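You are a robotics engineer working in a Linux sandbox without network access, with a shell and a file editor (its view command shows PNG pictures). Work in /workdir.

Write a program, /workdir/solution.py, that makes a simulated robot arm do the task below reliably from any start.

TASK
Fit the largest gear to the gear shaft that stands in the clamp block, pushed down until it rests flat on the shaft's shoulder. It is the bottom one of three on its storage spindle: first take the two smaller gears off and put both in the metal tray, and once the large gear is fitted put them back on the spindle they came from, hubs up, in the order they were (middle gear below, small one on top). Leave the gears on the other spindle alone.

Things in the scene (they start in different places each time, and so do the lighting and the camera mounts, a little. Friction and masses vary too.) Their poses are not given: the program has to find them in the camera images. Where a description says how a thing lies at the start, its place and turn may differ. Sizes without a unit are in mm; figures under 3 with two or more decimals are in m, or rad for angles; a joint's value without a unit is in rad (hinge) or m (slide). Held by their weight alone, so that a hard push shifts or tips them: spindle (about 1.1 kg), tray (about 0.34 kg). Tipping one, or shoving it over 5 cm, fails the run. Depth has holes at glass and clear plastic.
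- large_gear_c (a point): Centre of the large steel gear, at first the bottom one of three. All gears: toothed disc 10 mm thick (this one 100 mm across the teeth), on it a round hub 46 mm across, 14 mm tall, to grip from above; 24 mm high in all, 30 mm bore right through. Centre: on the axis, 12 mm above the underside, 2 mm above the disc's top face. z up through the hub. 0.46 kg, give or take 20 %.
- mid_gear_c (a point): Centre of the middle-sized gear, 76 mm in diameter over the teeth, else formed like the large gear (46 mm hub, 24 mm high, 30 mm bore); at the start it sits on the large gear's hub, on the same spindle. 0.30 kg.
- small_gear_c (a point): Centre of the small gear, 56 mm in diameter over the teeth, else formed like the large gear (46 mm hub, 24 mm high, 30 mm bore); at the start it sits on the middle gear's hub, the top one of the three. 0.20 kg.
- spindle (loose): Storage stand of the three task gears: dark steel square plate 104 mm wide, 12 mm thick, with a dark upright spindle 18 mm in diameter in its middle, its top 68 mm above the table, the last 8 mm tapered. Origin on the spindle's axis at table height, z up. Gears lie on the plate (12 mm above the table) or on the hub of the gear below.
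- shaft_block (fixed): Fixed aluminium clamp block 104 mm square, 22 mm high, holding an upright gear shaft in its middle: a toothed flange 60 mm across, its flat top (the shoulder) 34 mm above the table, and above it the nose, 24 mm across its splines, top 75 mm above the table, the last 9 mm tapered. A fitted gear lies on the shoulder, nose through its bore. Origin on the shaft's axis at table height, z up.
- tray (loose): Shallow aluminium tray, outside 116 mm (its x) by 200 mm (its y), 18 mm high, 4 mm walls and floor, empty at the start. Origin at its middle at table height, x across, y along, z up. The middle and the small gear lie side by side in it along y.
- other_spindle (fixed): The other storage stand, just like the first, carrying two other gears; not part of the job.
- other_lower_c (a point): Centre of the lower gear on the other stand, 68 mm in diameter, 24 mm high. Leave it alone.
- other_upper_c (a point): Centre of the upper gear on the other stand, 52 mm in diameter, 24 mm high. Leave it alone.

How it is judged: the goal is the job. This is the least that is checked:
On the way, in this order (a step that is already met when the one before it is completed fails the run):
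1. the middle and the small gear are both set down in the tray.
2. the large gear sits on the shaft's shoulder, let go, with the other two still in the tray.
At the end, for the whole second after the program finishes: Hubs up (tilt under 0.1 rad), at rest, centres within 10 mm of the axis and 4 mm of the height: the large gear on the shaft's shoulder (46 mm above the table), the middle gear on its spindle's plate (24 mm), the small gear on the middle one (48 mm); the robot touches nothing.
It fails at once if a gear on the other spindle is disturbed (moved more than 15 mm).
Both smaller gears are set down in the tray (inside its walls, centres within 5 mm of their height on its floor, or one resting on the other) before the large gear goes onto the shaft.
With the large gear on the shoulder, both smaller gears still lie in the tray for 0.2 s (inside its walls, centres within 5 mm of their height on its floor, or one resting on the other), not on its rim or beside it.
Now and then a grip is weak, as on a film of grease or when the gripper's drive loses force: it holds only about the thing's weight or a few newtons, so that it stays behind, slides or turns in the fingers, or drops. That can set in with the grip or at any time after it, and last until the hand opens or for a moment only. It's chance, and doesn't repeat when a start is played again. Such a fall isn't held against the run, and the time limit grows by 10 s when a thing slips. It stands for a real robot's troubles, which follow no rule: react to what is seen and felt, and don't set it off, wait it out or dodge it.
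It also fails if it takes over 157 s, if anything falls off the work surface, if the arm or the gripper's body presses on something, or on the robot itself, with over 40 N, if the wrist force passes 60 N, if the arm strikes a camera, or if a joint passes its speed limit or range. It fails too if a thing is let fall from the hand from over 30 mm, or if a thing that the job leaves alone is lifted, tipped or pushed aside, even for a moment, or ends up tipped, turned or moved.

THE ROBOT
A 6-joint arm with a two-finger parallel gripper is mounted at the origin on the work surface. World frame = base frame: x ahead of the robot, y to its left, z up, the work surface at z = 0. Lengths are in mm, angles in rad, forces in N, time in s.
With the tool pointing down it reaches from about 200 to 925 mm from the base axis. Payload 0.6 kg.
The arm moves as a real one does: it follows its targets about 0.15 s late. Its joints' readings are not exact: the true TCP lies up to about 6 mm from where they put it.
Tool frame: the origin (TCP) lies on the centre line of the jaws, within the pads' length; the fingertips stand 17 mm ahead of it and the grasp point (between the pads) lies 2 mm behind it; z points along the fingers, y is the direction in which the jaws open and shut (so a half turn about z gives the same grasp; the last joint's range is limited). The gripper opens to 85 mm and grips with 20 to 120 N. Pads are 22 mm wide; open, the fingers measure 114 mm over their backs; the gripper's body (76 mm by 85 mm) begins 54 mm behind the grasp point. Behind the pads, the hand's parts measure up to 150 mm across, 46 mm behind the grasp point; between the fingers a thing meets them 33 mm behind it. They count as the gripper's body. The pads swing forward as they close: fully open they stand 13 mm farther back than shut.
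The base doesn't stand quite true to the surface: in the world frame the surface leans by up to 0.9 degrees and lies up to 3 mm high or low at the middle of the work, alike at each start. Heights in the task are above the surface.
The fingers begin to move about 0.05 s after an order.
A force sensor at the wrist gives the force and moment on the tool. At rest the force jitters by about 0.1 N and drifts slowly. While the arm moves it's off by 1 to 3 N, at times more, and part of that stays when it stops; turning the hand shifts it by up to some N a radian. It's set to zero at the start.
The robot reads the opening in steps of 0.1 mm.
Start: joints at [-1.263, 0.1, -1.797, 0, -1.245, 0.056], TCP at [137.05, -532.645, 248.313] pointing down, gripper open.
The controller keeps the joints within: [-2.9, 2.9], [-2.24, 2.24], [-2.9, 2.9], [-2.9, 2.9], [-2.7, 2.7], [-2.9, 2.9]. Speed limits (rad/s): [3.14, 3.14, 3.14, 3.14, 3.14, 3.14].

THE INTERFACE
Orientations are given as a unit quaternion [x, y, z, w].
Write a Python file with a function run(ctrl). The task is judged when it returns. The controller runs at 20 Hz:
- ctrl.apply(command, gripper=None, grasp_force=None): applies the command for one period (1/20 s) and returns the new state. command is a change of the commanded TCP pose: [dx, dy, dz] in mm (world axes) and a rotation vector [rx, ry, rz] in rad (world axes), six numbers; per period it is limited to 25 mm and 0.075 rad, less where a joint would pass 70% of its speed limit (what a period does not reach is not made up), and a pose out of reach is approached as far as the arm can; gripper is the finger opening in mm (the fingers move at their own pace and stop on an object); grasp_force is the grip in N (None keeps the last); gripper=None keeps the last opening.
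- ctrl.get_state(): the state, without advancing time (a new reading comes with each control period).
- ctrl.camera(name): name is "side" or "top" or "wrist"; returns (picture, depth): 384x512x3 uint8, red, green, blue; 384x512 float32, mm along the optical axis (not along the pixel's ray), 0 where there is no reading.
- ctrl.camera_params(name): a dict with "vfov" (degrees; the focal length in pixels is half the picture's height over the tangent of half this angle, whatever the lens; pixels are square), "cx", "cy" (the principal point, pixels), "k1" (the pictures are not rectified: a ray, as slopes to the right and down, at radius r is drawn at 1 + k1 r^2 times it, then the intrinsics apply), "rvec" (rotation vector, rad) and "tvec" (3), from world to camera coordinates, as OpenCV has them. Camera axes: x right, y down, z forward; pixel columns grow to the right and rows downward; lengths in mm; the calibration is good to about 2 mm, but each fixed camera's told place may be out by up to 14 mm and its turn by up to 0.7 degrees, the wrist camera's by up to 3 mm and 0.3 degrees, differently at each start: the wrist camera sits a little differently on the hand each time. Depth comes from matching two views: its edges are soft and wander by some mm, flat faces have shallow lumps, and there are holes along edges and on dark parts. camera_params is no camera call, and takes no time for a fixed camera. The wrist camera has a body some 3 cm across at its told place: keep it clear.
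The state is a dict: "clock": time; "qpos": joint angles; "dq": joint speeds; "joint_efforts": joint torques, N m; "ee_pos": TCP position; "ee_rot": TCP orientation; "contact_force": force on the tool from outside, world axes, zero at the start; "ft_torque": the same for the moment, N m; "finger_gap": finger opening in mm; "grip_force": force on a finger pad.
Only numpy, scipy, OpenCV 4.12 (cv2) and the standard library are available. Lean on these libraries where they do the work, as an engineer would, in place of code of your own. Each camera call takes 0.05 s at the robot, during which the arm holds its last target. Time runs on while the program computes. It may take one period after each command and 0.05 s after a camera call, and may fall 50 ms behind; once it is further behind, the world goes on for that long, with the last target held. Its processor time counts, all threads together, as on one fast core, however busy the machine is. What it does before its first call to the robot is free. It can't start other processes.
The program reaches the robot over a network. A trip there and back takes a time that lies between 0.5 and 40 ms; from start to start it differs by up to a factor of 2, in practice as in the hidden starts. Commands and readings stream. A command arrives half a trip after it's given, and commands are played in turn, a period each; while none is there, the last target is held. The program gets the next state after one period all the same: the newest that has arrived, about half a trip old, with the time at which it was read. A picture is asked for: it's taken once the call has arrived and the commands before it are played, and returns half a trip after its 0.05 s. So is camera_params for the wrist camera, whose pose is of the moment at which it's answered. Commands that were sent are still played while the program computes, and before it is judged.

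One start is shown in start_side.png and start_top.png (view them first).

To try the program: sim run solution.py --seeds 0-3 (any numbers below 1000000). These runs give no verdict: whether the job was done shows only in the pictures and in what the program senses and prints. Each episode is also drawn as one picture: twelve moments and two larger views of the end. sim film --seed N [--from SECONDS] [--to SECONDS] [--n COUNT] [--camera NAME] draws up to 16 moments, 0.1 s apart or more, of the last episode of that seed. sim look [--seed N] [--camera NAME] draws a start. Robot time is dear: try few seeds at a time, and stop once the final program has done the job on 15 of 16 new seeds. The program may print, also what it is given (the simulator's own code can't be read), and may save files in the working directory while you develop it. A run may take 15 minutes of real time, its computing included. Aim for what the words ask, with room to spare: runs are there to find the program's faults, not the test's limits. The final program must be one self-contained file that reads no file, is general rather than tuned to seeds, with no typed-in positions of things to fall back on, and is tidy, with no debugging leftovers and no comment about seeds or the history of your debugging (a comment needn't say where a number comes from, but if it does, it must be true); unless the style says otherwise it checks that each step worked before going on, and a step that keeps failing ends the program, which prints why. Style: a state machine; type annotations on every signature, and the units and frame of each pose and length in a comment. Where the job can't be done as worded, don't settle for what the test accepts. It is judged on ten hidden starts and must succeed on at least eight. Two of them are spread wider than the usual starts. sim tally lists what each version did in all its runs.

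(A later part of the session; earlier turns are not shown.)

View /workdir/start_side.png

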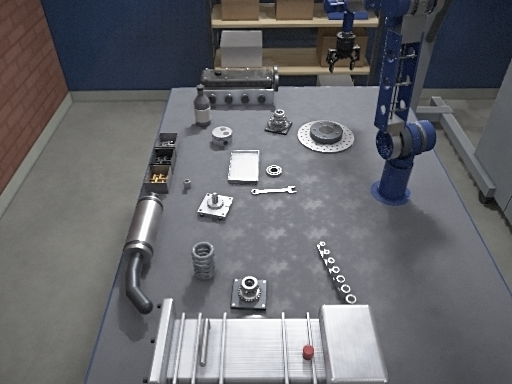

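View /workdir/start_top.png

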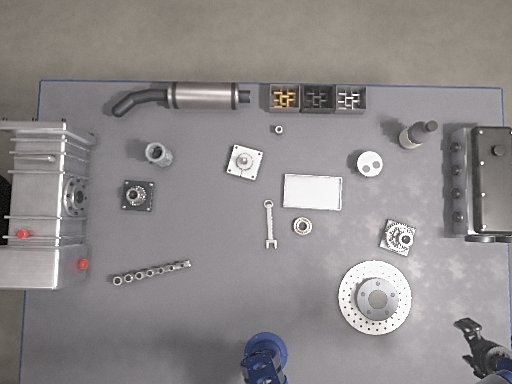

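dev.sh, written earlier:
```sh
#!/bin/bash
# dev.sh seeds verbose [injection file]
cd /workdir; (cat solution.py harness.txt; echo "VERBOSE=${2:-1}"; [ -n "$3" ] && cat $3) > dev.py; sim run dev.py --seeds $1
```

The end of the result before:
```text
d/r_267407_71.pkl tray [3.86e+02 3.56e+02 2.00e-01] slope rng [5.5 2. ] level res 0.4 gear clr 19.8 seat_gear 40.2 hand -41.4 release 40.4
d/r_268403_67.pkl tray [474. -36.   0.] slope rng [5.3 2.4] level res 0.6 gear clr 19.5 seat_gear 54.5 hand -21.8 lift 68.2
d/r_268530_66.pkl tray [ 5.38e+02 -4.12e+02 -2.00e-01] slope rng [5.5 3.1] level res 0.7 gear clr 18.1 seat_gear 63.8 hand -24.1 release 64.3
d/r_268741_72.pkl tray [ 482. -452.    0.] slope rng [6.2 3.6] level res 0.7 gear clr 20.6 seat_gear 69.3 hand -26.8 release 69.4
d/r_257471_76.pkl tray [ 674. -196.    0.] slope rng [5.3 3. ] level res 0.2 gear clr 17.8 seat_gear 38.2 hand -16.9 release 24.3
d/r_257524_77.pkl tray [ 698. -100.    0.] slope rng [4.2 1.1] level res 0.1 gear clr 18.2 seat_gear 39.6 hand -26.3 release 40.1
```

```bash
cd /workdir; cat > inj2.txt <<'E'
_aim=Job.aim; _gp=Job.grip_pose
import random
def aim(self):
    r=_aim(self)
    if r is State.SEAT and self.transfer.place is not Place.TRAY and self.transfer.aims<=2:
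        d={1:(13 if self.transfer.place is Place.SPINDLE else 10),2:(8 if self.transfer.place is Place.SPINDLE else 5)}[self.transfer.aims]
        self.seat.point=self.seat.point+d*heading(random.uniform(0,6.28)); print('   OFFSET',d)
    return r
def gp(self,gear,yaw):
    p=_gp(self,gear,yaw)
    if self.transfer.grasps==1 and len(self.transfers) in(4,3,1):
        q=Rotation.from_rotvec(p.rot.apply([0,.2*(-1)**len(self.transfers),0])); c=gear.point+18*gear.up
        return Pose(c+q.apply(p.pos-c)+1.5*gear.up,q*p.rot)
    return p
Job.aim=aim; Job.grip_pose=gp
E
./dev.sh 40-41 1 inj2.txt | grep -vE "^ +(release|carry|find) "
```

```text
seed 40: ran (94.4 s, 0.88 s of it while the program computed)
  peaks (forces smoothed over 0.04 s; joint_speed as a share of its limit): {'wrist_N': 14.1, 'joint_speed': 0.33}
  printed:
       calibrate ->   4.8 F[-1  0  5] [0. 0. 2.] tray[537.19 432.02   0.  ] shaft[569. -96.]
       grasp     ->   6.5 F[-3  2 14] gap42.8 F71 yaw0.00
       lift      ->   7.0 F[-1  0  4] 
       aim       ->  11.1 F[ 0 -1 -2] held[ 0.1 -2.7 30.8][ 0.007 -0.004 -1.   ] seat[540.6 462.3  10.9] moved[  3.5 -11.7  -4.3] yaw0.00
       seat_gear ->  13.8 F[-2 -2 10] left[ 0.8  0.7 -0.6]
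     15.6 s  small gear: in place (tray): 0.3 mm off centre, -0.5 mm in height, tilt 0.007 rad
       grasp     ->  21.2 F[-2  4 10] gap42.3 F71 yaw0.00
       lift      ->  21.9 F[-1 -1 -4] 
       aim       ->  25.8 F[ 0 -1 -3] held[-3.7 -2.7 33.6][ 0.208 -0.007 -0.978] seat[534.  376.4   9.7] moved[-0.6 -2.1 -4.2] yaw0.00
       seat_gear ->  28.7 F[-2 -1  8] left[ 1.   0.5 -0.5]
     30.8 s  middle gear: in place (tray): 1.3 mm off centre, -0.3 mm in height, tilt 0.007 rad
       grasp     ->  36.3 F[-1  1 13] gap42.5 F71 yaw0.00
       lift      ->  37.3 F[-1  0  5] 
       OFFSET 10
       aim       ->  39.1 F[ 0  0 -4] held[ 4.  -2.7 31.7][-0.189 -0.001 -0.982] seat[567.7 -94.1  34.4] moved[-1.2  2.3 -2.7] yaw0.00
       seat_gear ->  42.9 F[-3 -4 14] left[ 1.4 -5.8  0.7]
     44.7 s  large gear: in place (shaft): 3.6 mm off centre, -0.1 mm in height, tilt 0.005 rad
       grasp     ->  49.3 F[ 0 -1  4] gap42.6 F71 yaw0.00
       lift      ->  49.9 F[-1 -1  4] 
       OFFSET 13
       aim       ->  53.8 F[-1  0 -3] held[ 0.6 -2.8 34.1][ 0.004 -0.    -1.   ] seat[ 573.9 -369.6   11.1] moved[-7.3 -9.4  5.7] yaw0.00
     55.7 s  middle gear: it stopped 55 mm above its seat
       seat_gear ->  55.7 F[-2  0  8] left[ 0.3 -1.3 55.2]
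       lift      ->  56.1 F[-2  0  6] 
       OFFSET 8
       aim       ->  57.1 F[-1 -1 -4] held[ 0.7 -2.7 34.1][ 0.006  0.004 -1.   ] seat[ 576.7 -352.7   10.9] moved[-5.2  6.6 -0.2] yaw0.00
       seat_gear ->  61.0 F[-2 -1  6] left[0.  0.  0.2]
     62.8 s  middle gear: not in place: 9 mm off, tilt 0.00 rad
       grasp     ->  65.2 F[-3 -8  4] gap42.6 F72 yaw0.00
       lift      ->  66.2 F[ 1 -2 -4] 
       aim       ->  67.1 F[ 0 -1 -3] held[ 0.7 -2.8 30.5][ 0.006  0.004 -1.   ] seat[ 578.3 -355.2   11. ] moved[-3.3  3.8 -0.2] yaw0.00
       seat_gear ->  71.2 F[-2  1  8] left[ 0.5 -0.3  0.3]
     73.1 s  middle gear: in place (spindle): 0.6 mm off centre, -0.1 mm in height, tilt 0.002 rad
       grasp     ->  79.1 F[ 0 -1 13] gap42.6 F71 yaw0.00
       lift      ->  79.8 F[-1 -1  5] 
       OFFSET 13
       aim       ->  83.6 F[ 0  0 -2] held[ 3.6 -2.7 31.4][-0.184  0.    -0.983] seat[ 591.2 -360.4   35.2] moved[12.9 -4.8  5.6] yaw0.00
     85.8 s  small gear: it stopped 31 mm above its seat
       seat_gear ->  85.8 F[1 1 9] left[ 0.8 -0.7 30.8]
       lift      ->  86.2 F[0 1 8] 
       OFFSET 8
       aim       ->  87.4 F[-1 -1 -3] held[ 3.6 -2.8 31.4][-0.183  0.006 -0.983] seat[ 580.6 -347.9   35. ] moved[ 1.5  7.8 -0.2] yaw0.00
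       seat_gear ->  91.0 F[-3 -2 11] left[-0.  -0.4  0.1]
     93.0 s  small gear: in place (spindle): 7.4 mm off centre, -0.4 mm in height, tilt 0.006 rad
    Done: the large gear is on the shaft and the other two are back on their spindle.
    /workdir/d/r_271729_66.pkl
seed 41: ran (86.36 s, 1.16 s of it while the program computed)
  peaks (forces smoothed over 0.04 s; joint_speed as a share of its limit): {'wrist_N': 14.21, 'joint_speed': 0.35}
  printed:
       calibrate ->   6.4 F[-1 -2  6] [ 0.   0.  -1.7] tray[ 5.6533e+02 -3.1090e+02  1.6000e-01] shaft[545. 105.]
       grasp     ->   8.1 F[-3 -4 15] gap43.1 F70 yaw0.00
       lift      ->   8.6 F[ 0 -2  6] 
       aim       ->  11.8 F[ 0 -1 -2] held[-0.  -0.8 26.8][ 0.005 -0.    -1.   ] seat[ 562.7 -273.7    7.6] moved[ 3.9 -4.3  2.2] yaw0.00
       seat_gear ->  14.3 F[-1 -1  8] left[ 0.4 -0.2 -0.3]
     16.2 s  small gear: in place (tray): 0.2 mm off centre, -0.4 mm in height, tilt 0.003 rad
       grasp     ->  21.1 F[-6 -4 15] gap42.6 F70 yaw0.00
       lift      ->  21.9 F[ 0 -2 -4] 
       aim       ->  25.2 F[ 0 -1 -3] held[-3.7 -0.9 28. ][ 0.201 -0.002 -0.98 ] seat[ 578.7 -357.6    7.3] moved[ 0.1 -1.4  2.4] yaw0.00
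       seat_gear ->  27.9 F[-1  0  8] left[ 1.4 -1.   0.2]
     30.0 s  middle gear: in place (tray): 0.7 mm off centre, -0.1 mm in height, tilt 0.005 rad
       grasp     ->  35.2 F[ 0 -4 14] gap42.6 F70 yaw0.00
       lift      ->  36.2 F[ 0 -2 -6] 
       OFFSET 10
       aim       ->  37.8 F[ 1 -2 -4] held[ 5.4 -0.8 28. ][-0.19  -0.003 -0.982] seat[543.1 111.3  39.7] moved[-2.2  6.6 -0.3] yaw0.00
       seat_gear ->  41.5 F[-3 -6 14] left[ 1.3 -5.9  0.4]
     43.3 s  large gear: in place (shaft): 3.6 mm off centre, -0.0 mm in height, tilt 0.004 rad
       grasp     ->  47.9 F[-3  1 14] gap42.8 F70 yaw-0.25
       lift      ->  48.5 F[-1 -1  5] 
       OFFSET 13
       aim       ->  52.1 F[ 0 -1 -4] held[ 0.5 -0.8 26.9][ 0.003  0.004 -1.   ] seat[545.2 246.3  19.2] moved[  8.  -10.7  -2.5] yaw0.00
     54.4 s  middle gear: it stopped 55 mm above its seat
       seat_gear ->  54.4 F[-1 -3  9] left[ 1.1 -0.4 55.5]
       lift      ->  54.8 F[-1 -2  7] 
       OFFSET 8
       aim       ->  55.9 F[ 0 -1 -4] held[ 0.4 -0.9 26.9][ 0.002  0.    -1.   ] seat[536.5 263.2  19.1] moved[ 0.4  7.7 -0.2] yaw0.00
       seat_gear ->  59.8 F[-3 -6 10] left[0.3 0.  0.8]
     61.6 s  middle gear: in place (spindle): 7.4 mm off centre, -0.1 mm in height, tilt 0.002 rad
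       grasp     ->  66.7 F[-1  1 13] gap42.6 F70 yaw0.00
       lift      ->  67.4 F[-1 -1  5] 
       OFFSET 13
       aim       ->  70.7 F[ 0 -2 -2] held[ 4.5 -0.9 28.2][-0.194  0.003 -0.981] seat[523.4 254.8  43.3] moved[-12.3  -0.1  -1.6] yaw0.00
       seat_gear ->  74.1 F[ 1 -3 10] left[ 0.4 -0.1  0.1]
     76.0 s  small gear: not in place: 14 mm off, tilt 0.00 rad
       grasp     ->  78.1 F[-3 -4 14] gap43.1 F70 yaw0.00
       lift      ->  78.9 F[-1 -2  5] 
       OFFSET 8
       aim       ->  79.8 F[ 0 -2 -3] held[ 0.4 -0.9 26.7][ 0.007  0.    -1.   ] seat[534.2 249.8  43.1] moved[-2.1 -6.7 -0.4] yaw0.00
       seat_gear ->  83.2 F[-5 -1  9] left[0.1 0.  0.5]
     84.9 s  small gear: in place (spindle): 7.4 mm off centre, -0.3 mm in height, tilt 0.007 rad
    Done: the large gear is on the shaft and the other two are back on their spindle.
    /workdir/d/r_271437_65.pkl
seed 40 drawn, picture: /workdir/pics/film_31_40.png
seed 41 drawn, picture: /workdir/pics/film_31_41.png
2 run
```

```bash
cd /workdir; sed -n '/^class Job/,$p' solution.py; awk 'length>120{print FILENAME": "FNR}' solution.py; python3 - <<'E'
import ast,re
src=open('/workdir/solution.py').read(); t=ast.parse(src)
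for n in ast.walk(t):
    if isinstance(n,ast.FunctionDef) and (n.returns is None or any(a.annotation is None and a.arg!='self' for a in n.args.args)): print('unannotated',n.name)
for w in set(re.findall(r'\b[A-Z_]{4,}\b',src)):
    if len(re.findall(r'\b'+w+r'\b',src))<2: print('once',w)
E
```

```text
class Job:
    def __init__(self, ctrl: Any) -> None:
        self.arm = Arm(ctrl)
        self.survey = Survey(ctrl, self.arm.pose.pos)
        self.camera = WristCamera(ctrl, self.arm.pose, self.survey.picture_shape)
        self.table = Table(np.zeros(2), 0.0)  # as the wrist camera last saw it
        self.gears = [Gear(name, radius, Axis(np.append(self.survey.stack, PLATE_TOP + level * GEAR_HEIGHT), UP))
                      for name, radius, level in (("small", 28.0, 2), ("middle", 38.0, 1), ("large", 50.0, 0))]
        small, middle, large = self.gears
        self.transfers = [Transfer(small, Place.TRAY, TRAY_FLOOR, TRAY_SLOT),
                          Transfer(middle, Place.TRAY, TRAY_FLOOR, -TRAY_SLOT),
                          Transfer(large, Place.SHAFT, SHOULDER),
                          Transfer(middle, Place.SPINDLE, PLATE_TOP),
                          Transfer(small, Place.SPINDLE, PLATE_TOP + GEAR_HEIGHT)]
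        self.calibrated = False
        self.grip_bias = np.zeros(3)  # mm, tool: where the camera places what is truly at the TCP
        self.yaw = 0.0  # rad, world: the side that the camera is on
        self.scene = np.empty((0, 3))  # mm, world: the picture in which the gear was found
        self.held = Axis(np.zeros(3), -UP)  # tool: the gear in the fingers
        self.seat = Axis(np.zeros(3), UP)  # world: where the held gear is to go

    @property
    def transfer(self) -> Transfer:
        return self.transfers[0]

    @property
    def gear(self) -> Gear:
        return self.transfer.gear

    def run(self) -> None:
        handlers: dict[State, Callable[[], State]] = {
            State.FIND: self.find, State.CALIBRATE: self.calibrate, State.GRASP: self.grasp,
            State.LIFT: self.lift, State.CARRY: self.carry, State.AIM: self.aim, State.SEAT: self.seat_gear,
            State.RELEASE: self.release, State.RECOVER: self.recover, State.NEXT: self.next_transfer}
        state = State.FIND
        while state is not State.DONE:
            try:
                state = handlers[state]()
            except Slipped:
                state = State.RECOVER

    def report(self, message: str) -> None:
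        print(f"{self.arm.state['clock']:5.1f} s  {self.gear.name} gear: {message}")

    # ------------------------------------------------------------------------ helpers

    def look(self) -> View:
        self.arm.arrive()
        view = self.camera.view(reach=38.0 if self.arm.holding else 20.0)
        self.table = view.table
        return view

    def hover_pose(self, xy: Array, standoff: float, height: float, yaw: float) -> Pose:
        """The world pose at a height (mm) that is `standoff` (mm) short of a world xy."""
        return Pose(self.table.point(xy[:2] - standoff * heading(yaw)[:2], height),
                    hand_rotation(self.table.up, yaw))

    def travel(self, goal: Pose) -> None:
        """Go to a world pose round or over whatever is in the way."""
        start, loaded = self.arm.target.pos, self.arm.holding
        xy = self.survey.route(start[:2], goal.pos[:2], loaded)
        floor = LOW_HEIGHT if loaded else CLEAR_HEIGHT
        z = np.maximum(self.survey.lookup(self.survey.headroom, xy), floor) + xy @ self.table.slope + self.table.level
        if not loaded:
            z = np.maximum(z, np.linspace(start[2], goal.pos[2], len(z)))
        z[[0, -1]] = np.maximum(z[[0, -1]], [start[2], goal.pos[2]])
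        gone = np.append(0, np.cumsum(np.linalg.norm(np.diff(xy, axis=0), axis=1)))
        z = (z - 0.6 * np.abs(gone - gone[:, None])).max(1)  # climb on ramps, not steps
        self.arm.follow(np.vstack([np.column_stack([xy, z]), goal.pos]), goal.rot, 300.0 if loaded else 400.0)

    def clear_above(self, pose: Pose) -> Pose:
        """A world pose raised, if need be, until the hand and a gear in it clear the obstacles."""
        tops, pos = self.survey.obstacles(), pose.pos.copy()
        under = tops[np.linalg.norm(tops[:, :2] - pos[:2], axis=1) < 65, 2]
        pos[2] = max(pos[2], self.table.point(pos, under.max(initial=0.0) + 50)[2])
        while intrusion(tops, Pose(pos, pose.rot), 12.0) > 0:
            pos[2] += 10
        return Pose(pos, pose.rot)

    def grip_pose(self, gear: Axis, yaw: float) -> Pose:
        """The TCP's world pose for holding a gear that is at a world axis."""
        rot = hand_rotation(gear.up, yaw)
        return Pose(gear.point + (DISC_TOP + TIP_CLEARANCE + TIP_REACH) * gear.up - rot.apply(self.grip_bias), rot)

    def choose_yaw(self, gear: Axis, standoff: float, nearby: Array | None = None) -> float:
        """The world yaw with the most room for looking at and holding a gear at a world axis.

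        `nearby` holds more world points (mm) to keep off, as measured by the wrist camera.
        """
        tops = self.survey.obstacles()
        tops = tops[np.linalg.norm(tops[:, :2] - gear.point[:2], axis=1) < 250]

        def cost(yaw: float) -> float:
            grip, hover = self.grip_pose(gear, yaw), self.hover_pose(gear.point, standoff, CLEAR_HEIGHT, yaw)
            total = intrusion(tops, grip, 20.0) + 0.5 * intrusion(tops, hover, 20.0)
            if nearby is not None:
                total += 3 * intrusion(nearby, grip, 3.0)
            if self.arm.holding:
                total += self.survey.lookup(self.survey.hazard, hover.pos[:2])
            total += max(MIN_REACH - np.linalg.norm(hover.pos[:2]), 0.0)
            return total + 2 * abs(yaw) + abs(yaw - self.yaw)

        return float(min(np.linspace(-1.5, 1.5, 13), key=cost))

    def destination(self) -> Axis:
        """The world axis of the gear when it is in place, by the latest measurements."""
        transfer, survey = self.transfer, self.survey
        if transfer.place is Place.TRAY:
            xy = survey.tray[:2] + transfer.slot * heading(survey.tray[2] + np.pi / 2)[:2]
        else:
            xy = survey.shaft if transfer.place is Place.SHAFT else survey.stack
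        return Axis(self.table.point(xy) + transfer.seat_height * self.table.up, self.table.up)

    def measure_destination(self, view: View) -> bool:
        """Update the destination's place from a picture; False if it is not seen."""
        survey = self.survey
        if self.transfer.place is Place.TRAY:
            tray = find_tray(view, survey.tray, [gear.axis.point for gear in self.gears if gear is not self.gear])
            if tray is not None:
                survey.tray[:] = tray
            return tray is not None
        xy, profile = (survey.shaft, SHAFT) if self.transfer.place is Place.SHAFT else (survey.stack, SPINDLE_PIN)
        pin = find_pin(view, xy, profile)
        if pin is not None:
            xy[:] = pin.point[:2]
        return pin is not None

    def spot_gear(self, xy: Array, height: float, span: float) -> Axis | None:
        """Look from a height for the gear within `span` of a world xy (all mm); its world axis."""
        self.travel(self.clear_above(self.hover_pose(xy, 25.0, height, self.yaw)))
        view = self.look()
        for guess in hub_candidates(view, xy, span):
            if np.linalg.norm(guess.point[:2] - self.survey.other) > 30:
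                axis = fit_gear(view.scene, guess, self.gear.radius)
                if axis is not None and view.table.height(axis.point) > -3:
                    self.scene = view.scene
                    return axis
        return None

    def search_gear(self) -> Axis:
        """The gear's world axis, from a close look; the search widens from where it is expected."""
        expected = self.gear.axis
        height = max(self.table.height(expected.point) + GEAR_HEIGHT + 58, CLEAR_HEIGHT)
        spots = [(expected.point[:2], height, 90.0), (expected.point[:2], SEARCH_HEIGHT, 180.0)]
        spots += [(expected.point[:2] + 190 * heading(turn)[:2], SEARCH_HEIGHT, 180.0)
                  for turn in np.arange(6) * np.pi / 3]
        for xy, height, span in spots:
            if not MIN_REACH < np.linalg.norm(xy) < MAX_REACH:
                continue
            axis = self.spot_gear(xy, height, span)
            if axis is not None and (height == SEARCH_HEIGHT or np.linalg.norm(axis.point[:2] - xy) > 35):
                height = max(self.table.height(axis.point) + GEAR_HEIGHT + 58, CLEAR_HEIGHT)
                axis = self.spot_gear(axis.point[:2], height, 60.0)
            if axis is not None:
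                return axis
        raise Failure(f"the {self.gear.name} gear is not to be seen lying hub up")

    def hover_at_destination(self, extra_height: float) -> None:
        """Stop over the tray, or short of a pin so that the camera sees it past the gear (mm)."""
        goal = self.destination()
        standoff, height = (0.0, LOW_HEIGHT + 15) if self.transfer.place is Place.TRAY else (85.0, CLEAR_HEIGHT)
        self.yaw = self.choose_yaw(goal, standoff)
        self.travel(self.clear_above(self.hover_pose(goal.point, standoff, height + extra_height, self.yaw)))

    def rise(self) -> None:
        """Back off along the fingers, then go straight up to the clear height."""
        start = self.arm.target
        clear = start.pos - start.rot.apply([0.0, 0.0, 16.0])
        top = clear + max(CLEAR_HEIGHT - self.table.height(clear), 0.0) * self.table.up
        self.arm.follow(np.array([clear, top]), start.rot, 250.0)

    def set_down(self, free: float) -> None:
        """Lower the gear onto whatever is below; the first `free` mm are known to be clear."""
        arm, down = self.arm, -self.table.up
        arm.pause(0.2)
        arm.tare()
        if not arm.feel(down, free, 50.0, 8.0):
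            arm.feel(down, self.table.height(arm.target.pos) - 22, 18.0, 6.0)

    # ------------------------------------------------------------------------ states

    def find(self) -> State:
        """Locate the gear; this is also the check that it has been put in place."""
        if self.transfer.grasps == 0:
            self.yaw = self.choose_yaw(self.gear.axis, 25.0)
        axis = self.gear.axis = self.search_gear()
        if not self.calibrated:
            return State.CALIBRATE
        goal = self.destination()
        (off_axis,), (off_height,) = goal.coordinates(axis.point[None])
        tilt = angle_between(axis.up, goal.up)
        if off_axis < (12 if self.transfer.place is Place.TRAY else 8) and abs(off_height) < 2.5 and tilt < 0.06:
            self.report(f"in place ({self.transfer.place.value}): {off_axis:.1f} mm off centre, "
                        f"{off_height:+.1f} mm in height, tilt {tilt:.3f} rad")
            return State.NEXT
        if self.transfer.grasps > 0:
            self.report(f"not in place: {off_axis:.0f} mm off, tilt {tilt:.2f} rad")
        return State.GRASP

    def calibrate(self) -> State:
        """Tie the map to the wrist camera, and the camera's heights to the fingertips by a touch."""
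        arm, axis = self.arm, self.gear.axis
        offset = axis.point[:2] - self.survey.stack
        self.survey.shift(offset)
        for gear in self.gears[1:]:
            gear.axis.point[:2] += offset
        rot = hand_rotation(axis.up, self.yaw)
        touch = axis.point + (GEAR_HEIGHT + 16.5) * axis.up  # mm, world: the TCP with the tips on the hub
        arm.step(arm.target.pos, gap=2 * BORE_RADIUS)
        arm.move(Pose(touch + 7 * axis.up, rot))
        arm.set_gap(2 * BORE_RADIUS)
        arm.settle()
        arm.tare()
        if not arm.feel(-axis.up, 16.0, 10.0, 3.0):
            raise Failure("the top gear's hub is not where the camera shows it")
        self.grip_bias[2] = (arm.pose.pos - touch) @ axis.up
        arm.move(Pose(arm.target.pos + 8 * axis.up, rot))
        arm.set_gap(OPEN_GAP)
        self.calibrated = True
        return State.GRASP

    def grasp(self) -> State:
        arm, axis = self.arm, self.gear.axis
        self.transfer.grasps += 1
        if self.transfer.grasps > MAX_TRIES:
            raise Failure(f"{MAX_TRIES} grasps did not get the {self.gear.name} gear to the {self.transfer.place.value}")
        r, z = axis.coordinates(self.scene)
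        nearby = thinned(self.scene[(r > 30) & (r < 110) & (z > DISC_TOP + 3)], 1500)
        self.yaw = self.choose_yaw(axis, 0.0, nearby)
        grip = self.grip_pose(axis, self.yaw)
        above = grip.pos + 17 * axis.up  # mm, world: the tips are just over the hub
        arm.step(arm.target.pos, gap=OPEN_GAP)
        if (grip.rot * arm.target.rot.inv()).magnitude() > 0.1:
            over = above + np.clip((arm.target.pos[2] - above[2]) / axis.up[2], 0, 80) * axis.up
            arm.move(Pose(over, grip.rot))
        lead = above + np.clip((arm.target.pos - above) @ axis.up - 15, 0, 45) * axis.up
        arm.follow(np.array([lead, above]), grip.rot, 200.0)
        arm.arrive()
        arm.tare()
        if arm.feel(-axis.up, 17.0, 30.0, 6.0) and (arm.pose.pos - grip.pos) @ axis.up > 5:
            self.report("the fingers met something on the way down")
            self.rise()
            return State.FIND
        arm.pause(0.1)
        arm.set_gap(SHUT_GAP)
        if not LOST_GAP < arm.state["finger_gap"] < 2 * HUB_RADIUS + 2:
            self.report(f"the fingers shut to {arm.state['finger_gap']:.0f} mm, not on the hub")
            return State.RELEASE
        arm.holding = True
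        return State.LIFT

    def lift(self) -> State:
        """Draw the gear straight up, clear of any pin; put it back if the grip feels weak."""
        arm, up = self.arm, self.table.up
        height = np.clip(self.survey.lookup(self.survey.headroom, arm.target.pos[:2]), LOW_HEIGHT, CLEAR_HEIGHT)
        distance = max(height - self.table.height(arm.target.pos), 20.0)
        lifted = 0.0  # mm
        while lifted < distance:
            stride, speed = (1.5, 30.0) if lifted < 6 else (4.5, 90.0)
            weak = arm.state["grip_force"] < GRIP_FORCE / 3
            if weak or arm.feel(up, stride, speed, 25.0):
                self.report("the grip is weak" if weak else "it sticks when lifted")
                self.set_down(lifted - 10)
                return State.RELEASE
            lifted += stride
        return State.CARRY

    def carry(self) -> State:
        self.hover_at_destination(0.0)
        return State.AIM

    def aim(self) -> State:
        """Measure the gear in the fingers and its destination in one picture."""
        self.transfer.aims += 1
        if self.transfer.aims > 2 * MAX_TRIES:
            raise Failure(f"the {self.gear.name} gear cannot be lined up with the {self.transfer.place.value}")
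        view = self.look()
        held = find_held_gear(view, self.gear.radius)
        if held is None:
            x, y, z = view.near.T
            if ((np.abs(x) < 25) & (np.abs(y) < 12) & (z > -5)).sum() < 100:
                raise Slipped
            self.report("its pose in the fingers is unclear")
            if self.transfer.aims % 3:
                return State.AIM
            self.set_down(0.0)
            return State.RELEASE
        self.held = held
        self.grip_bias[1] = np.clip(held.point[1], -4, 4)  # the jaws centre the hub
        if not self.measure_destination(view):
            self.report(f"the {self.transfer.place.value} is not in view")
            self.hover_at_destination(40.0 * (1 + self.transfer.aims % 2))
            return State.AIM
        self.seat = self.destination()
        return State.SEAT

    def seat_gear(self) -> State:
        """Lower the gear by feel until it rests on its seat."""
        arm, transfer, up = self.arm, self.transfer, self.seat.up
        rot = hand_rotation(up, self.yaw) * Rotation.align_vectors(-UP, self.held.up)[0]
        seated = self.seat.point - rot.apply(self.held.point)  # mm, world: the TCP at the end
        top = {Place.TRAY: TRAY_RIM, Place.SHAFT: NOSE_TOP, Place.SPINDLE: SPINDLE_TOP}[transfer.place]
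        entry = top - transfer.seat_height + 6  # mm above the seat
        over = seated + max((arm.target.pos - seated) @ up, entry + 4) * up
        if over[2] > arm.target.pos[2] + 3:
            arm.move(Pose(np.append(arm.target.pos[:2], over[2]), arm.target.rot))
        arm.move(Pose(over, rot))
        if (over - seated) @ up > entry + 15:
            arm.move(Pose(seated + entry * up, rot))
        arm.arrive()
        arm.tare()
        push = 15.0 if transfer.place is Place.SHAFT else 8.0  # N
        touched = False
        for end, speed in ((max(entry - 16, 7), 25.0), (7, 45.0), (-9, 15.0)):  # mm above the seat, mm/s
            touched = touched or arm.feel(-up, (arm.target.pos - seated) @ up - end, speed, push)
        left = (arm.pose.pos - seated) @ up
        if left < 11:
            return State.RELEASE
        self.report(f"it stopped {left:.0f} mm above its seat")
        return State.LIFT

    def release(self) -> State:
        arm = self.arm
        if arm.holding:
            arm.yield_to_contact()
            self.gear.axis = Axis(arm.pose.pos + arm.pose.rot.apply([0.0, 0.0, 28.0]), self.table.up)
        arm.holding = False
        arm.pause(0.1)
        arm.set_gap(OPEN_GAP)
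        self.rise()
        return State.FIND

    def recover(self) -> State:
        """After a slip, expect the gear under the place where it was lost."""
        self.report("slipped out of the fingers")
        arm = self.arm
        arm.holding = False
        self.gear.axis = Axis(self.table.point(arm.pose.pos, GEAR_HEIGHT), self.table.up)
        arm.set_gap(OPEN_GAP)
        self.rise()
        return State.FIND

    def next_transfer(self) -> State:
        self.transfers.pop(0)
        return State.FIND if self.transfers else State.DONE


def run(ctrl: Any) -> None:
    try:
        Job(ctrl).run()
    except Failure as failure:
        print(f"Stopped: {failure}.")
    else:
        print("Done: the large gear is on the shaft and the other two are back on their spindle.")
solution.py: 868
once BORDER_REPLICATE
once MORPH_ELLIPSE
once INTER_LINEAR
once RANSAC
```

```bash
cd /workdir; python3 - <<'E'
s=open('solution.py').read()
s=s.replace('''f"{MAX_TRIES} grasps did not get the {self.gear.name} gear to the {self.transfer.place.value}"''','''f"the {self.gear.name} gear is not in place after {MAX_TRIES} grasps"''')
s=s.replace('''    def grasp(self) -> State:
''','''    def grasp(self) -> State:
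        """Come down along the gear's axis and shut the fingers on its hub."""
''').replace('''    def release(self) -> State:
''','''    def release(self) -> State:
        """Take the load off, open the fingers and back away."""
''')
s=s.replace("State.RELEASE: self.release,","State.RELEASE: self.release,")
open('solution.py','w').write(s)
E
sim run solution.py --seeds 100-107
```

```text
seed 100: ran (78.47 s, 0.64 s of it while the program computed)
  peaks (forces smoothed over 0.04 s; joint_speed as a share of its limit): {'wrist_N': 11.71, 'joint_speed': 0.3}
  printed:
     15.5 s  small gear: in place (tray): 0.4 mm off centre, -0.6 mm in height, tilt 0.005 rad
     20.8 s  middle gear: the grip is weak
     23.2 s  middle gear: not in place: 722 mm off, tilt 0.00 rad
     33.8 s  middle gear: in place (tray): 0.8 mm off centre, -0.2 mm in height, tilt 0.004 rad
     47.6 s  large gear: in place (shaft): 0.9 mm off centre, -0.2 mm in height, tilt 0.004 rad
     62.1 s  middle gear: in place (spindle): 0.3 mm off centre, -0.2 mm in height, tilt 0.005 rad
     77.1 s  small gear: in place (spindle): 0.2 mm off centre, -0.6 mm in height, tilt 0.004 rad
    Done: the large gear is on the shaft and the other two are back on their spindle.
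seed 101: ran (73.25 s, 0.74 s of it while the program computed)
  peaks (forces smoothed over 0.04 s; joint_speed as a share of its limit): {'wrist_N': 12.72, 'joint_speed': 0.28}
  printed:
     14.2 s  small gear: in place (tray): 0.5 mm off centre, -0.5 mm in height, tilt 0.003 rad
     25.6 s  middle gear: in place (tray): 0.2 mm off centre, -0.1 mm in height, tilt 0.002 rad
     39.8 s  large gear: in place (shaft): 0.8 mm off centre, +0.0 mm in height, tilt 0.003 rad
     53.5 s  middle gear: in place (spindle): 0.3 mm off centre, -0.0 mm in height, tilt 0.002 rad
     58.2 s  small gear: the grip is weak
     60.7 s  small gear: not in place: 465 mm off, tilt 0.00 rad
     71.9 s  small gear: in place (spindle): 0.6 mm off centre, -0.2 mm in height, tilt 0.004 rad
    Done: the large gear is on the shaft and the other two are back on their spindle.
seed 102: ran (70.52 s, 0.89 s of it while the program computed)
  peaks (forces smoothed over 0.04 s; joint_speed as a share of its limit): {'wrist_N': 11.74, 'joint_speed': 0.26}
  printed:
     14.5 s  small gear: in place (tray): 0.5 mm off centre, -0.2 mm in height, tilt 0.002 rad
     18.7 s  middle gear: the grip is weak
     21.1 s  middle gear: not in place: 518 mm off, tilt 0.00 rad
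     30.9 s  middle gear: in place (tray): 0.4 mm off centre, -0.0 mm in height, tilt 0.001 rad
     43.6 s  large gear: in place (shaft): 0.6 mm off centre, +0.2 mm in height, tilt 0.003 rad
     56.8 s  middle gear: in place (spindle): 0.4 mm off centre, -0.0 mm in height, tilt 0.002 rad
     69.2 s  small gear: in place (spindle): 0.2 mm off centre, -0.1 mm in height, tilt 0.004 rad
    Done: the large gear is on the shaft and the other two are back on their spindle.
seed 103: ran (70.58 s, 0.78 s of it while the program computed)
  peaks (forces smoothed over 0.04 s; joint_speed as a share of its limit): {'wrist_N': 14.2, 'joint_speed': 0.26}
  printed:
     13.9 s  small gear: in place (tray): 0.5 mm off centre, -0.5 mm in height, tilt 0.005 rad
     24.8 s  middle gear: in place (tray): 0.3 mm off centre, -0.1 mm in height, tilt 0.000 rad
     38.4 s  large gear: in place (shaft): 1.0 mm off centre, +0.0 mm in height, tilt 0.003 rad
     52.6 s  middle gear: in place (spindle): 0.6 mm off centre, -0.1 mm in height, tilt 0.004 rad
     56.5 s  small gear: the grip is weak
     59.2 s  small gear: not in place: 269 mm off, tilt 0.01 rad
     69.2 s  small gear: in place (spindle): 0.4 mm off centre, -0.4 mm in height, tilt 0.006 rad
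    Done: the large gear is on the shaft and the other two are back on their spindle.
seed 104: ran (70.09 s, 0.68 s of it while the program computed)
  peaks (forces smoothed over 0.04 s; joint_speed as a share of its limit): {'wrist_N': 12.71, 'joint_speed': 0.33}
  printed:
     14.6 s  small gear: in place (tray): 0.3 mm off centre, -0.6 mm in height, tilt 0.003 rad
     18.5 s  middle gear: the grip is weak
     20.9 s  middle gear: not in place: 383 mm off, tilt 0.00 rad
     30.3 s  middle gear: in place (tray): 0.1 mm off centre, -0.2 mm in height, tilt 0.006 rad
     43.0 s  large gear: in place (shaft): 0.4 mm off centre, -0.1 mm in height, tilt 0.004 rad
     56.8 s  middle gear: in place (spindle): 0.4 mm off centre, -0.1 mm in height, tilt 0.003 rad
     68.7 s  small gear: in place (spindle): 0.1 mm off centre, -0.5 mm in height, tilt 0.004 rad
    Done: the large gear is on the shaft and the other two are back on their spindle.
seed 105: ran (69.73 s, 0.72 s of it while the program computed)
  peaks (forces smoothed over 0.04 s; joint_speed as a share of its limit): {'wrist_N': 11.61, 'joint_speed': 0.27}
  printed:
     14.5 s  small gear: in place (tray): 0.8 mm off centre, -0.5 mm in height, tilt 0.002 rad
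     26.7 s  middle gear: in place (tray): 0.6 mm off centre, -0.2 mm in height, tilt 0.003 rad
     41.4 s  large gear: in place (shaft): 0.7 mm off centre, -0.1 mm in height, tilt 0.005 rad
     54.7 s  middle gear: in place (spindle): 0.9 mm off centre, -0.1 mm in height, tilt 0.005 rad
     68.4 s  small gear: in place (spindle): 0.6 mm off centre, -0.5 mm in height, tilt 0.008 rad
    Done: the large gear is on the shaft and the other two are back on their spindle.
seed 106: ran (63.39 s, 0.81 s of it while the program computed)
  peaks (forces smoothed over 0.04 s; joint_speed as a share of its limit): {'wrist_N': 11.99, 'joint_speed': 0.27}
  printed:
     14.4 s  small gear: in place (tray): 0.3 mm off centre, -0.6 mm in height, tilt 0.010 rad
     24.7 s  middle gear: in place (tray): 0.5 mm off centre, -0.3 mm in height, tilt 0.003 rad
     37.9 s  large gear: in place (shaft): 0.9 mm off centre, -0.4 mm in height, tilt 0.001 rad
     51.2 s  middle gear: in place (spindle): 0.4 mm off centre, -0.4 mm in height, tilt 0.004 rad
     62.0 s  small gear: in place (spindle): 0.3 mm off centre, -0.8 mm in height, tilt 0.008 rad
    Done: the large gear is on the shaft and the other two are back on their spindle.
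seed 107: ran (73.13 s, 0.44 s of it while the program computed)
  peaks (forces smoothed over 0.04 s; joint_speed as a share of its limit): {'wrist_N': 12.58, 'joint_speed': 0.29}
  printed:
     14.9 s  small gear: in place (tray): 0.2 mm off centre, -0.4 mm in height, tilt 0.013 rad
     28.5 s  middle gear: in place (tray): 0.6 mm off centre, -0.2 mm in height, tilt 0.006 rad
     43.2 s  large gear: in place (shaft): 1.6 mm off centre, -0.0 mm in height, tilt 0.004 rad
     57.0 s  middle gear: in place (spindle): 0.9 mm off centre, -0.1 mm in height, tilt 0.006 rad
     71.8 s  small gear: in place (spindle): 0.7 mm off centre, -0.5 mm in height, tilt 0.004 rad
    Done: the large gear is on the shaft and the other two are back on their spindle.
seed 100 drawn, picture: /workdir/pics/film_39_100.png
seed 101 drawn, picture: /workdir/pics/film_39_101.png
seed 102 drawn, picture: /workdir/pics/film_39_102.png
seed 103 drawn, picture: /workdir/pics/film_39_103.png
seed 104 drawn, picture: /workdir/pics/film_39_104.png
seed 105 drawn, picture: /workdir/pics/film_39_105.png
seed 106 drawn, picture: /workdir/pics/film_39_106.png
seed 107 drawn, picture: /workdir/pics/film_39_107.png
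8 run
```

```bash
cd /workdir; sim run solution.py --seeds 108-115 | grep -vE "gear: in place \((tray|spindle)"; sim tally | tail -20; python3 -c "
import cv2,glob,numpy as np
T=[]
for s in range(100,116):
    a=cv2.imread(sorted(glob.glob(f'pics/film_*_{s}.png'))[-1]); T.append(np.hstack([cv2.resize(a[775:1075,150:450],(200,200)),cv2.resize(a[745:1045,650:1150],(333,200))]))
cv2.imwrite('m.png',np.vstack([np.hstack(T[i:i+4]) for i in range(0,16,4)]))"
```

View /workdir/m.png

```text
seed 108: ran (70.19 s, 0.84 s of it while the program computed)
  peaks (forces smoothed over 0.04 s; joint_speed as a share of its limit): {'wrist_N': 11.09, 'joint_speed': 0.3}
  printed:
     29.5 s  large gear: the grip is weak
     29.6 s  large gear: slipped out of the fingers
     31.1 s  large gear: not in place: 498 mm off, tilt 0.00 rad
     43.1 s  large gear: in place (shaft): 0.1 mm off centre, -0.1 mm in height, tilt 0.002 rad
    Done: the large gear is on the shaft and the other two are back on their spindle.
seed 109: ran (67.15 s, 0.71 s of it while the program computed)
  peaks (forces smoothed over 0.04 s; joint_speed as a share of its limit): {'wrist_N': 11.95, 'joint_speed': 0.26}
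  printed:
     39.8 s  large gear: in place (shaft): 1.5 mm off centre, -0.1 mm in height, tilt 0.002 rad
    Done: the large gear is on the shaft and the other two are back on their spindle.
seed 110: ran (71.43 s, 0.77 s of it while the program computed)
  peaks (forces smoothed over 0.04 s; joint_speed as a share of its limit): {'wrist_N': 12.21, 'joint_speed': 0.36}
  printed:
     43.3 s  large gear: in place (shaft): 1.4 mm off centre, -0.2 mm in height, tilt 0.003 rad
    Done: the large gear is on the shaft and the other two are back on their spindle.
seed 111: ran (70.74 s, 0.83 s of it while the program computed)
  peaks (forces smoothed over 0.04 s; joint_speed as a share of its limit): {'wrist_N': 12.24, 'joint_speed': 0.37}
  printed:
     38.6 s  large gear: in place (shaft): 1.3 mm off centre, -0.4 mm in height, tilt 0.002 rad
     42.5 s  middle gear: the grip is weak
     45.2 s  middle gear: not in place: 443 mm off, tilt 0.01 rad
    Done: the large gear is on the shaft and the other two are back on their spindle.
seed 112: ran (68.37 s, 0.85 s of it while the program computed)
  peaks (forces smoothed over 0.04 s; joint_speed as a share of its limit): {'wrist_N': 12.18, 'joint_speed': 0.3}
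  printed:
     40.3 s  large gear: in place (shaft): 0.9 mm off centre, +0.1 mm in height, tilt 0.004 rad
    Done: the large gear is on the shaft and the other two are back on their spindle.
seed 113: ran (68.94 s, 0.47 s of it while the program computed)
  peaks (forces smoothed over 0.04 s; joint_speed as a share of its limit): {'wrist_N': 12.73, 'joint_speed': 0.26}
  printed:
     37.5 s  large gear: in place (shaft): 0.3 mm off centre, -0.3 mm in height, tilt 0.000 rad
     54.4 s  small gear: the grip is weak
     57.1 s  small gear: not in place: 346 mm off, tilt 0.00 rad
    Done: the large gear is on the shaft and the other two are back on their spindle.
seed 114: ran (69.42 s, 0.77 s of it while the program computed)
  peaks (forces smoothed over 0.04 s; joint_speed as a share of its limit): {'wrist_N': 11.64, 'joint_speed': 0.33}
  printed:
     40.3 s  large gear: in place (shaft): 0.7 mm off centre, -0.2 mm in height, tilt 0.003 rad
    Done: the large gear is on the shaft and the other two are back on their spindle.
seed 115: ran (60.67 s, 0.78 s of it while the program computed)
  peaks (forces smoothed over 0.04 s; joint_speed as a share of its limit): {'wrist_N': 12.29, 'joint_speed': 0.29}
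  printed:
     36.1 s  large gear: in place (shaft): 1.5 mm off centre, +0.1 mm in height, tilt 0.002 rad
    Done: the large gear is on the shaft and the other two are back on their spindle.
seed 108 drawn, picture: /workdir/pics/film_47_108.png
seed 109 drawn, picture: /workdir/pics/film_47_109.png
seed 110 drawn, picture: /workdir/pics/film_47_110.png
seed 111 drawn, picture: /workdir/pics/film_47_111.png
seed 112 drawn, picture: /workdir/pics/film_47_112.png
seed 113 drawn, picture: /workdir/pics/film_47_113.png
seed 114 drawn, picture: /workdir/pics/film_47_114.png
seed 115 drawn, picture: /workdir/pics/film_47_115.png
8 run
version 1, probe.py: 2 runs, on seeds 0-1; peak wrist force 0 N, highest fall 0 mm, largest shift of a thing to be left alone 0 mm
version 2, probe.py: 10 runs, on seeds 2-11; peak wrist force 0 N, highest fall 0 mm, largest shift of a thing to be left alone 0 mm
version 3, probe2.py: 1 runs, on seeds 2; peak wrist force 8 N, highest fall 0 mm, largest shift of a thing to be left alone 0 mm
version 4, dev.py: 2 runs, on seeds 2-3; peak wrist force 12 N, highest fall 0 mm, largest shift of a thing to be left alone 0 mm
version 5, dev.py: 6 runs, on seeds 20-25; peak wrist force 14 N, highest fall 0 mm, largest shift of a thing to be left alone 0 mm
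version 6, dev.py: 4 runs, on seeds 30-33; peak wrist force 17 N, highest fall 70 mm, largest shift of a thing to be left alone 0 mm
version 7, dev.py: 4 runs, on seeds 31-34; peak wrist force 23 N, highest fall 74 mm, largest shift of a thing to be left alone 2 mm
version 8, dev.py: 2 runs, on seeds 40-41; peak wrist force 14 N, highest fall 0 mm, largest shift of a thing to be left alone 0 mm
version 9, solution.py as it stands: 16 runs, on seeds 100-115; peak wrist force 14 N, highest fall 0 mm, largest shift of a thing to be left alone 0 mm
```

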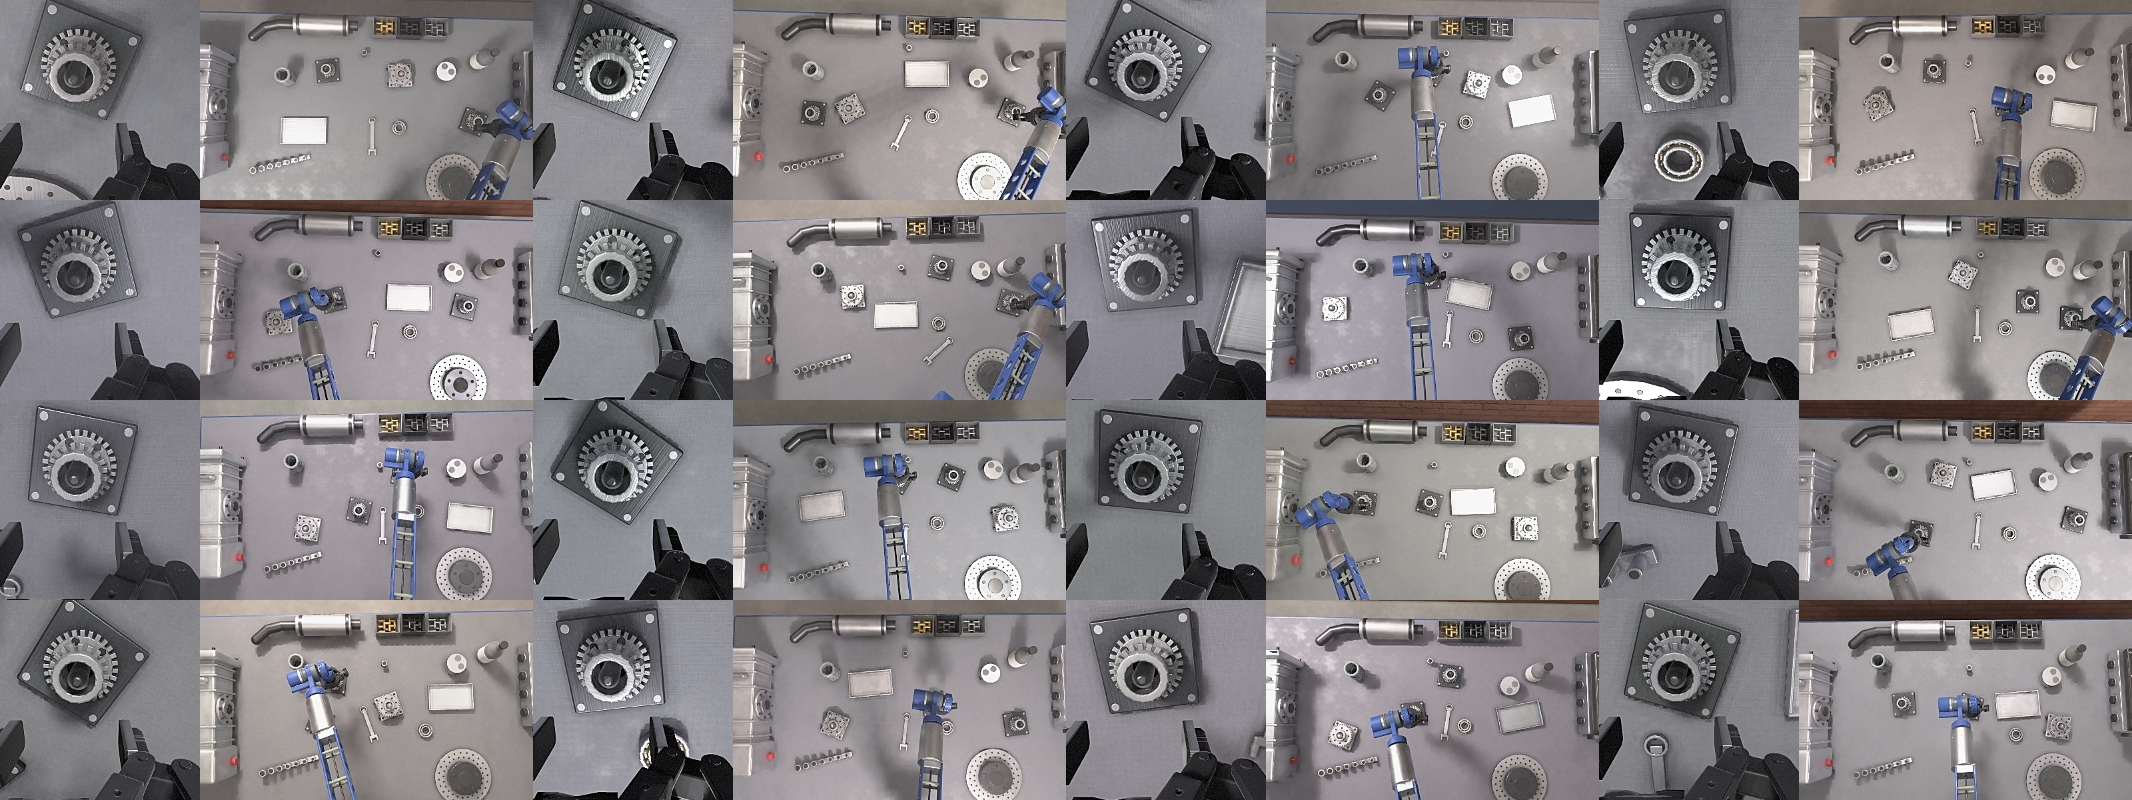

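```bash
cd /workdir; rm -rf d __pycache__ t[0-9].py tx.py sh.py rp.py lib.py probe*.py dev.py dev.sh harness.txt inj*.txt m.png; ls; sim tally | tail -1
```

```text
pics
solution.py
start_side.png
start_top.png
version 9, solution.py as it stands: 16 runs, on seeds 100-115; peak wrist force 14 N, highest fall 0 mm, largest shift of a thing to be left alone 0 mm
```

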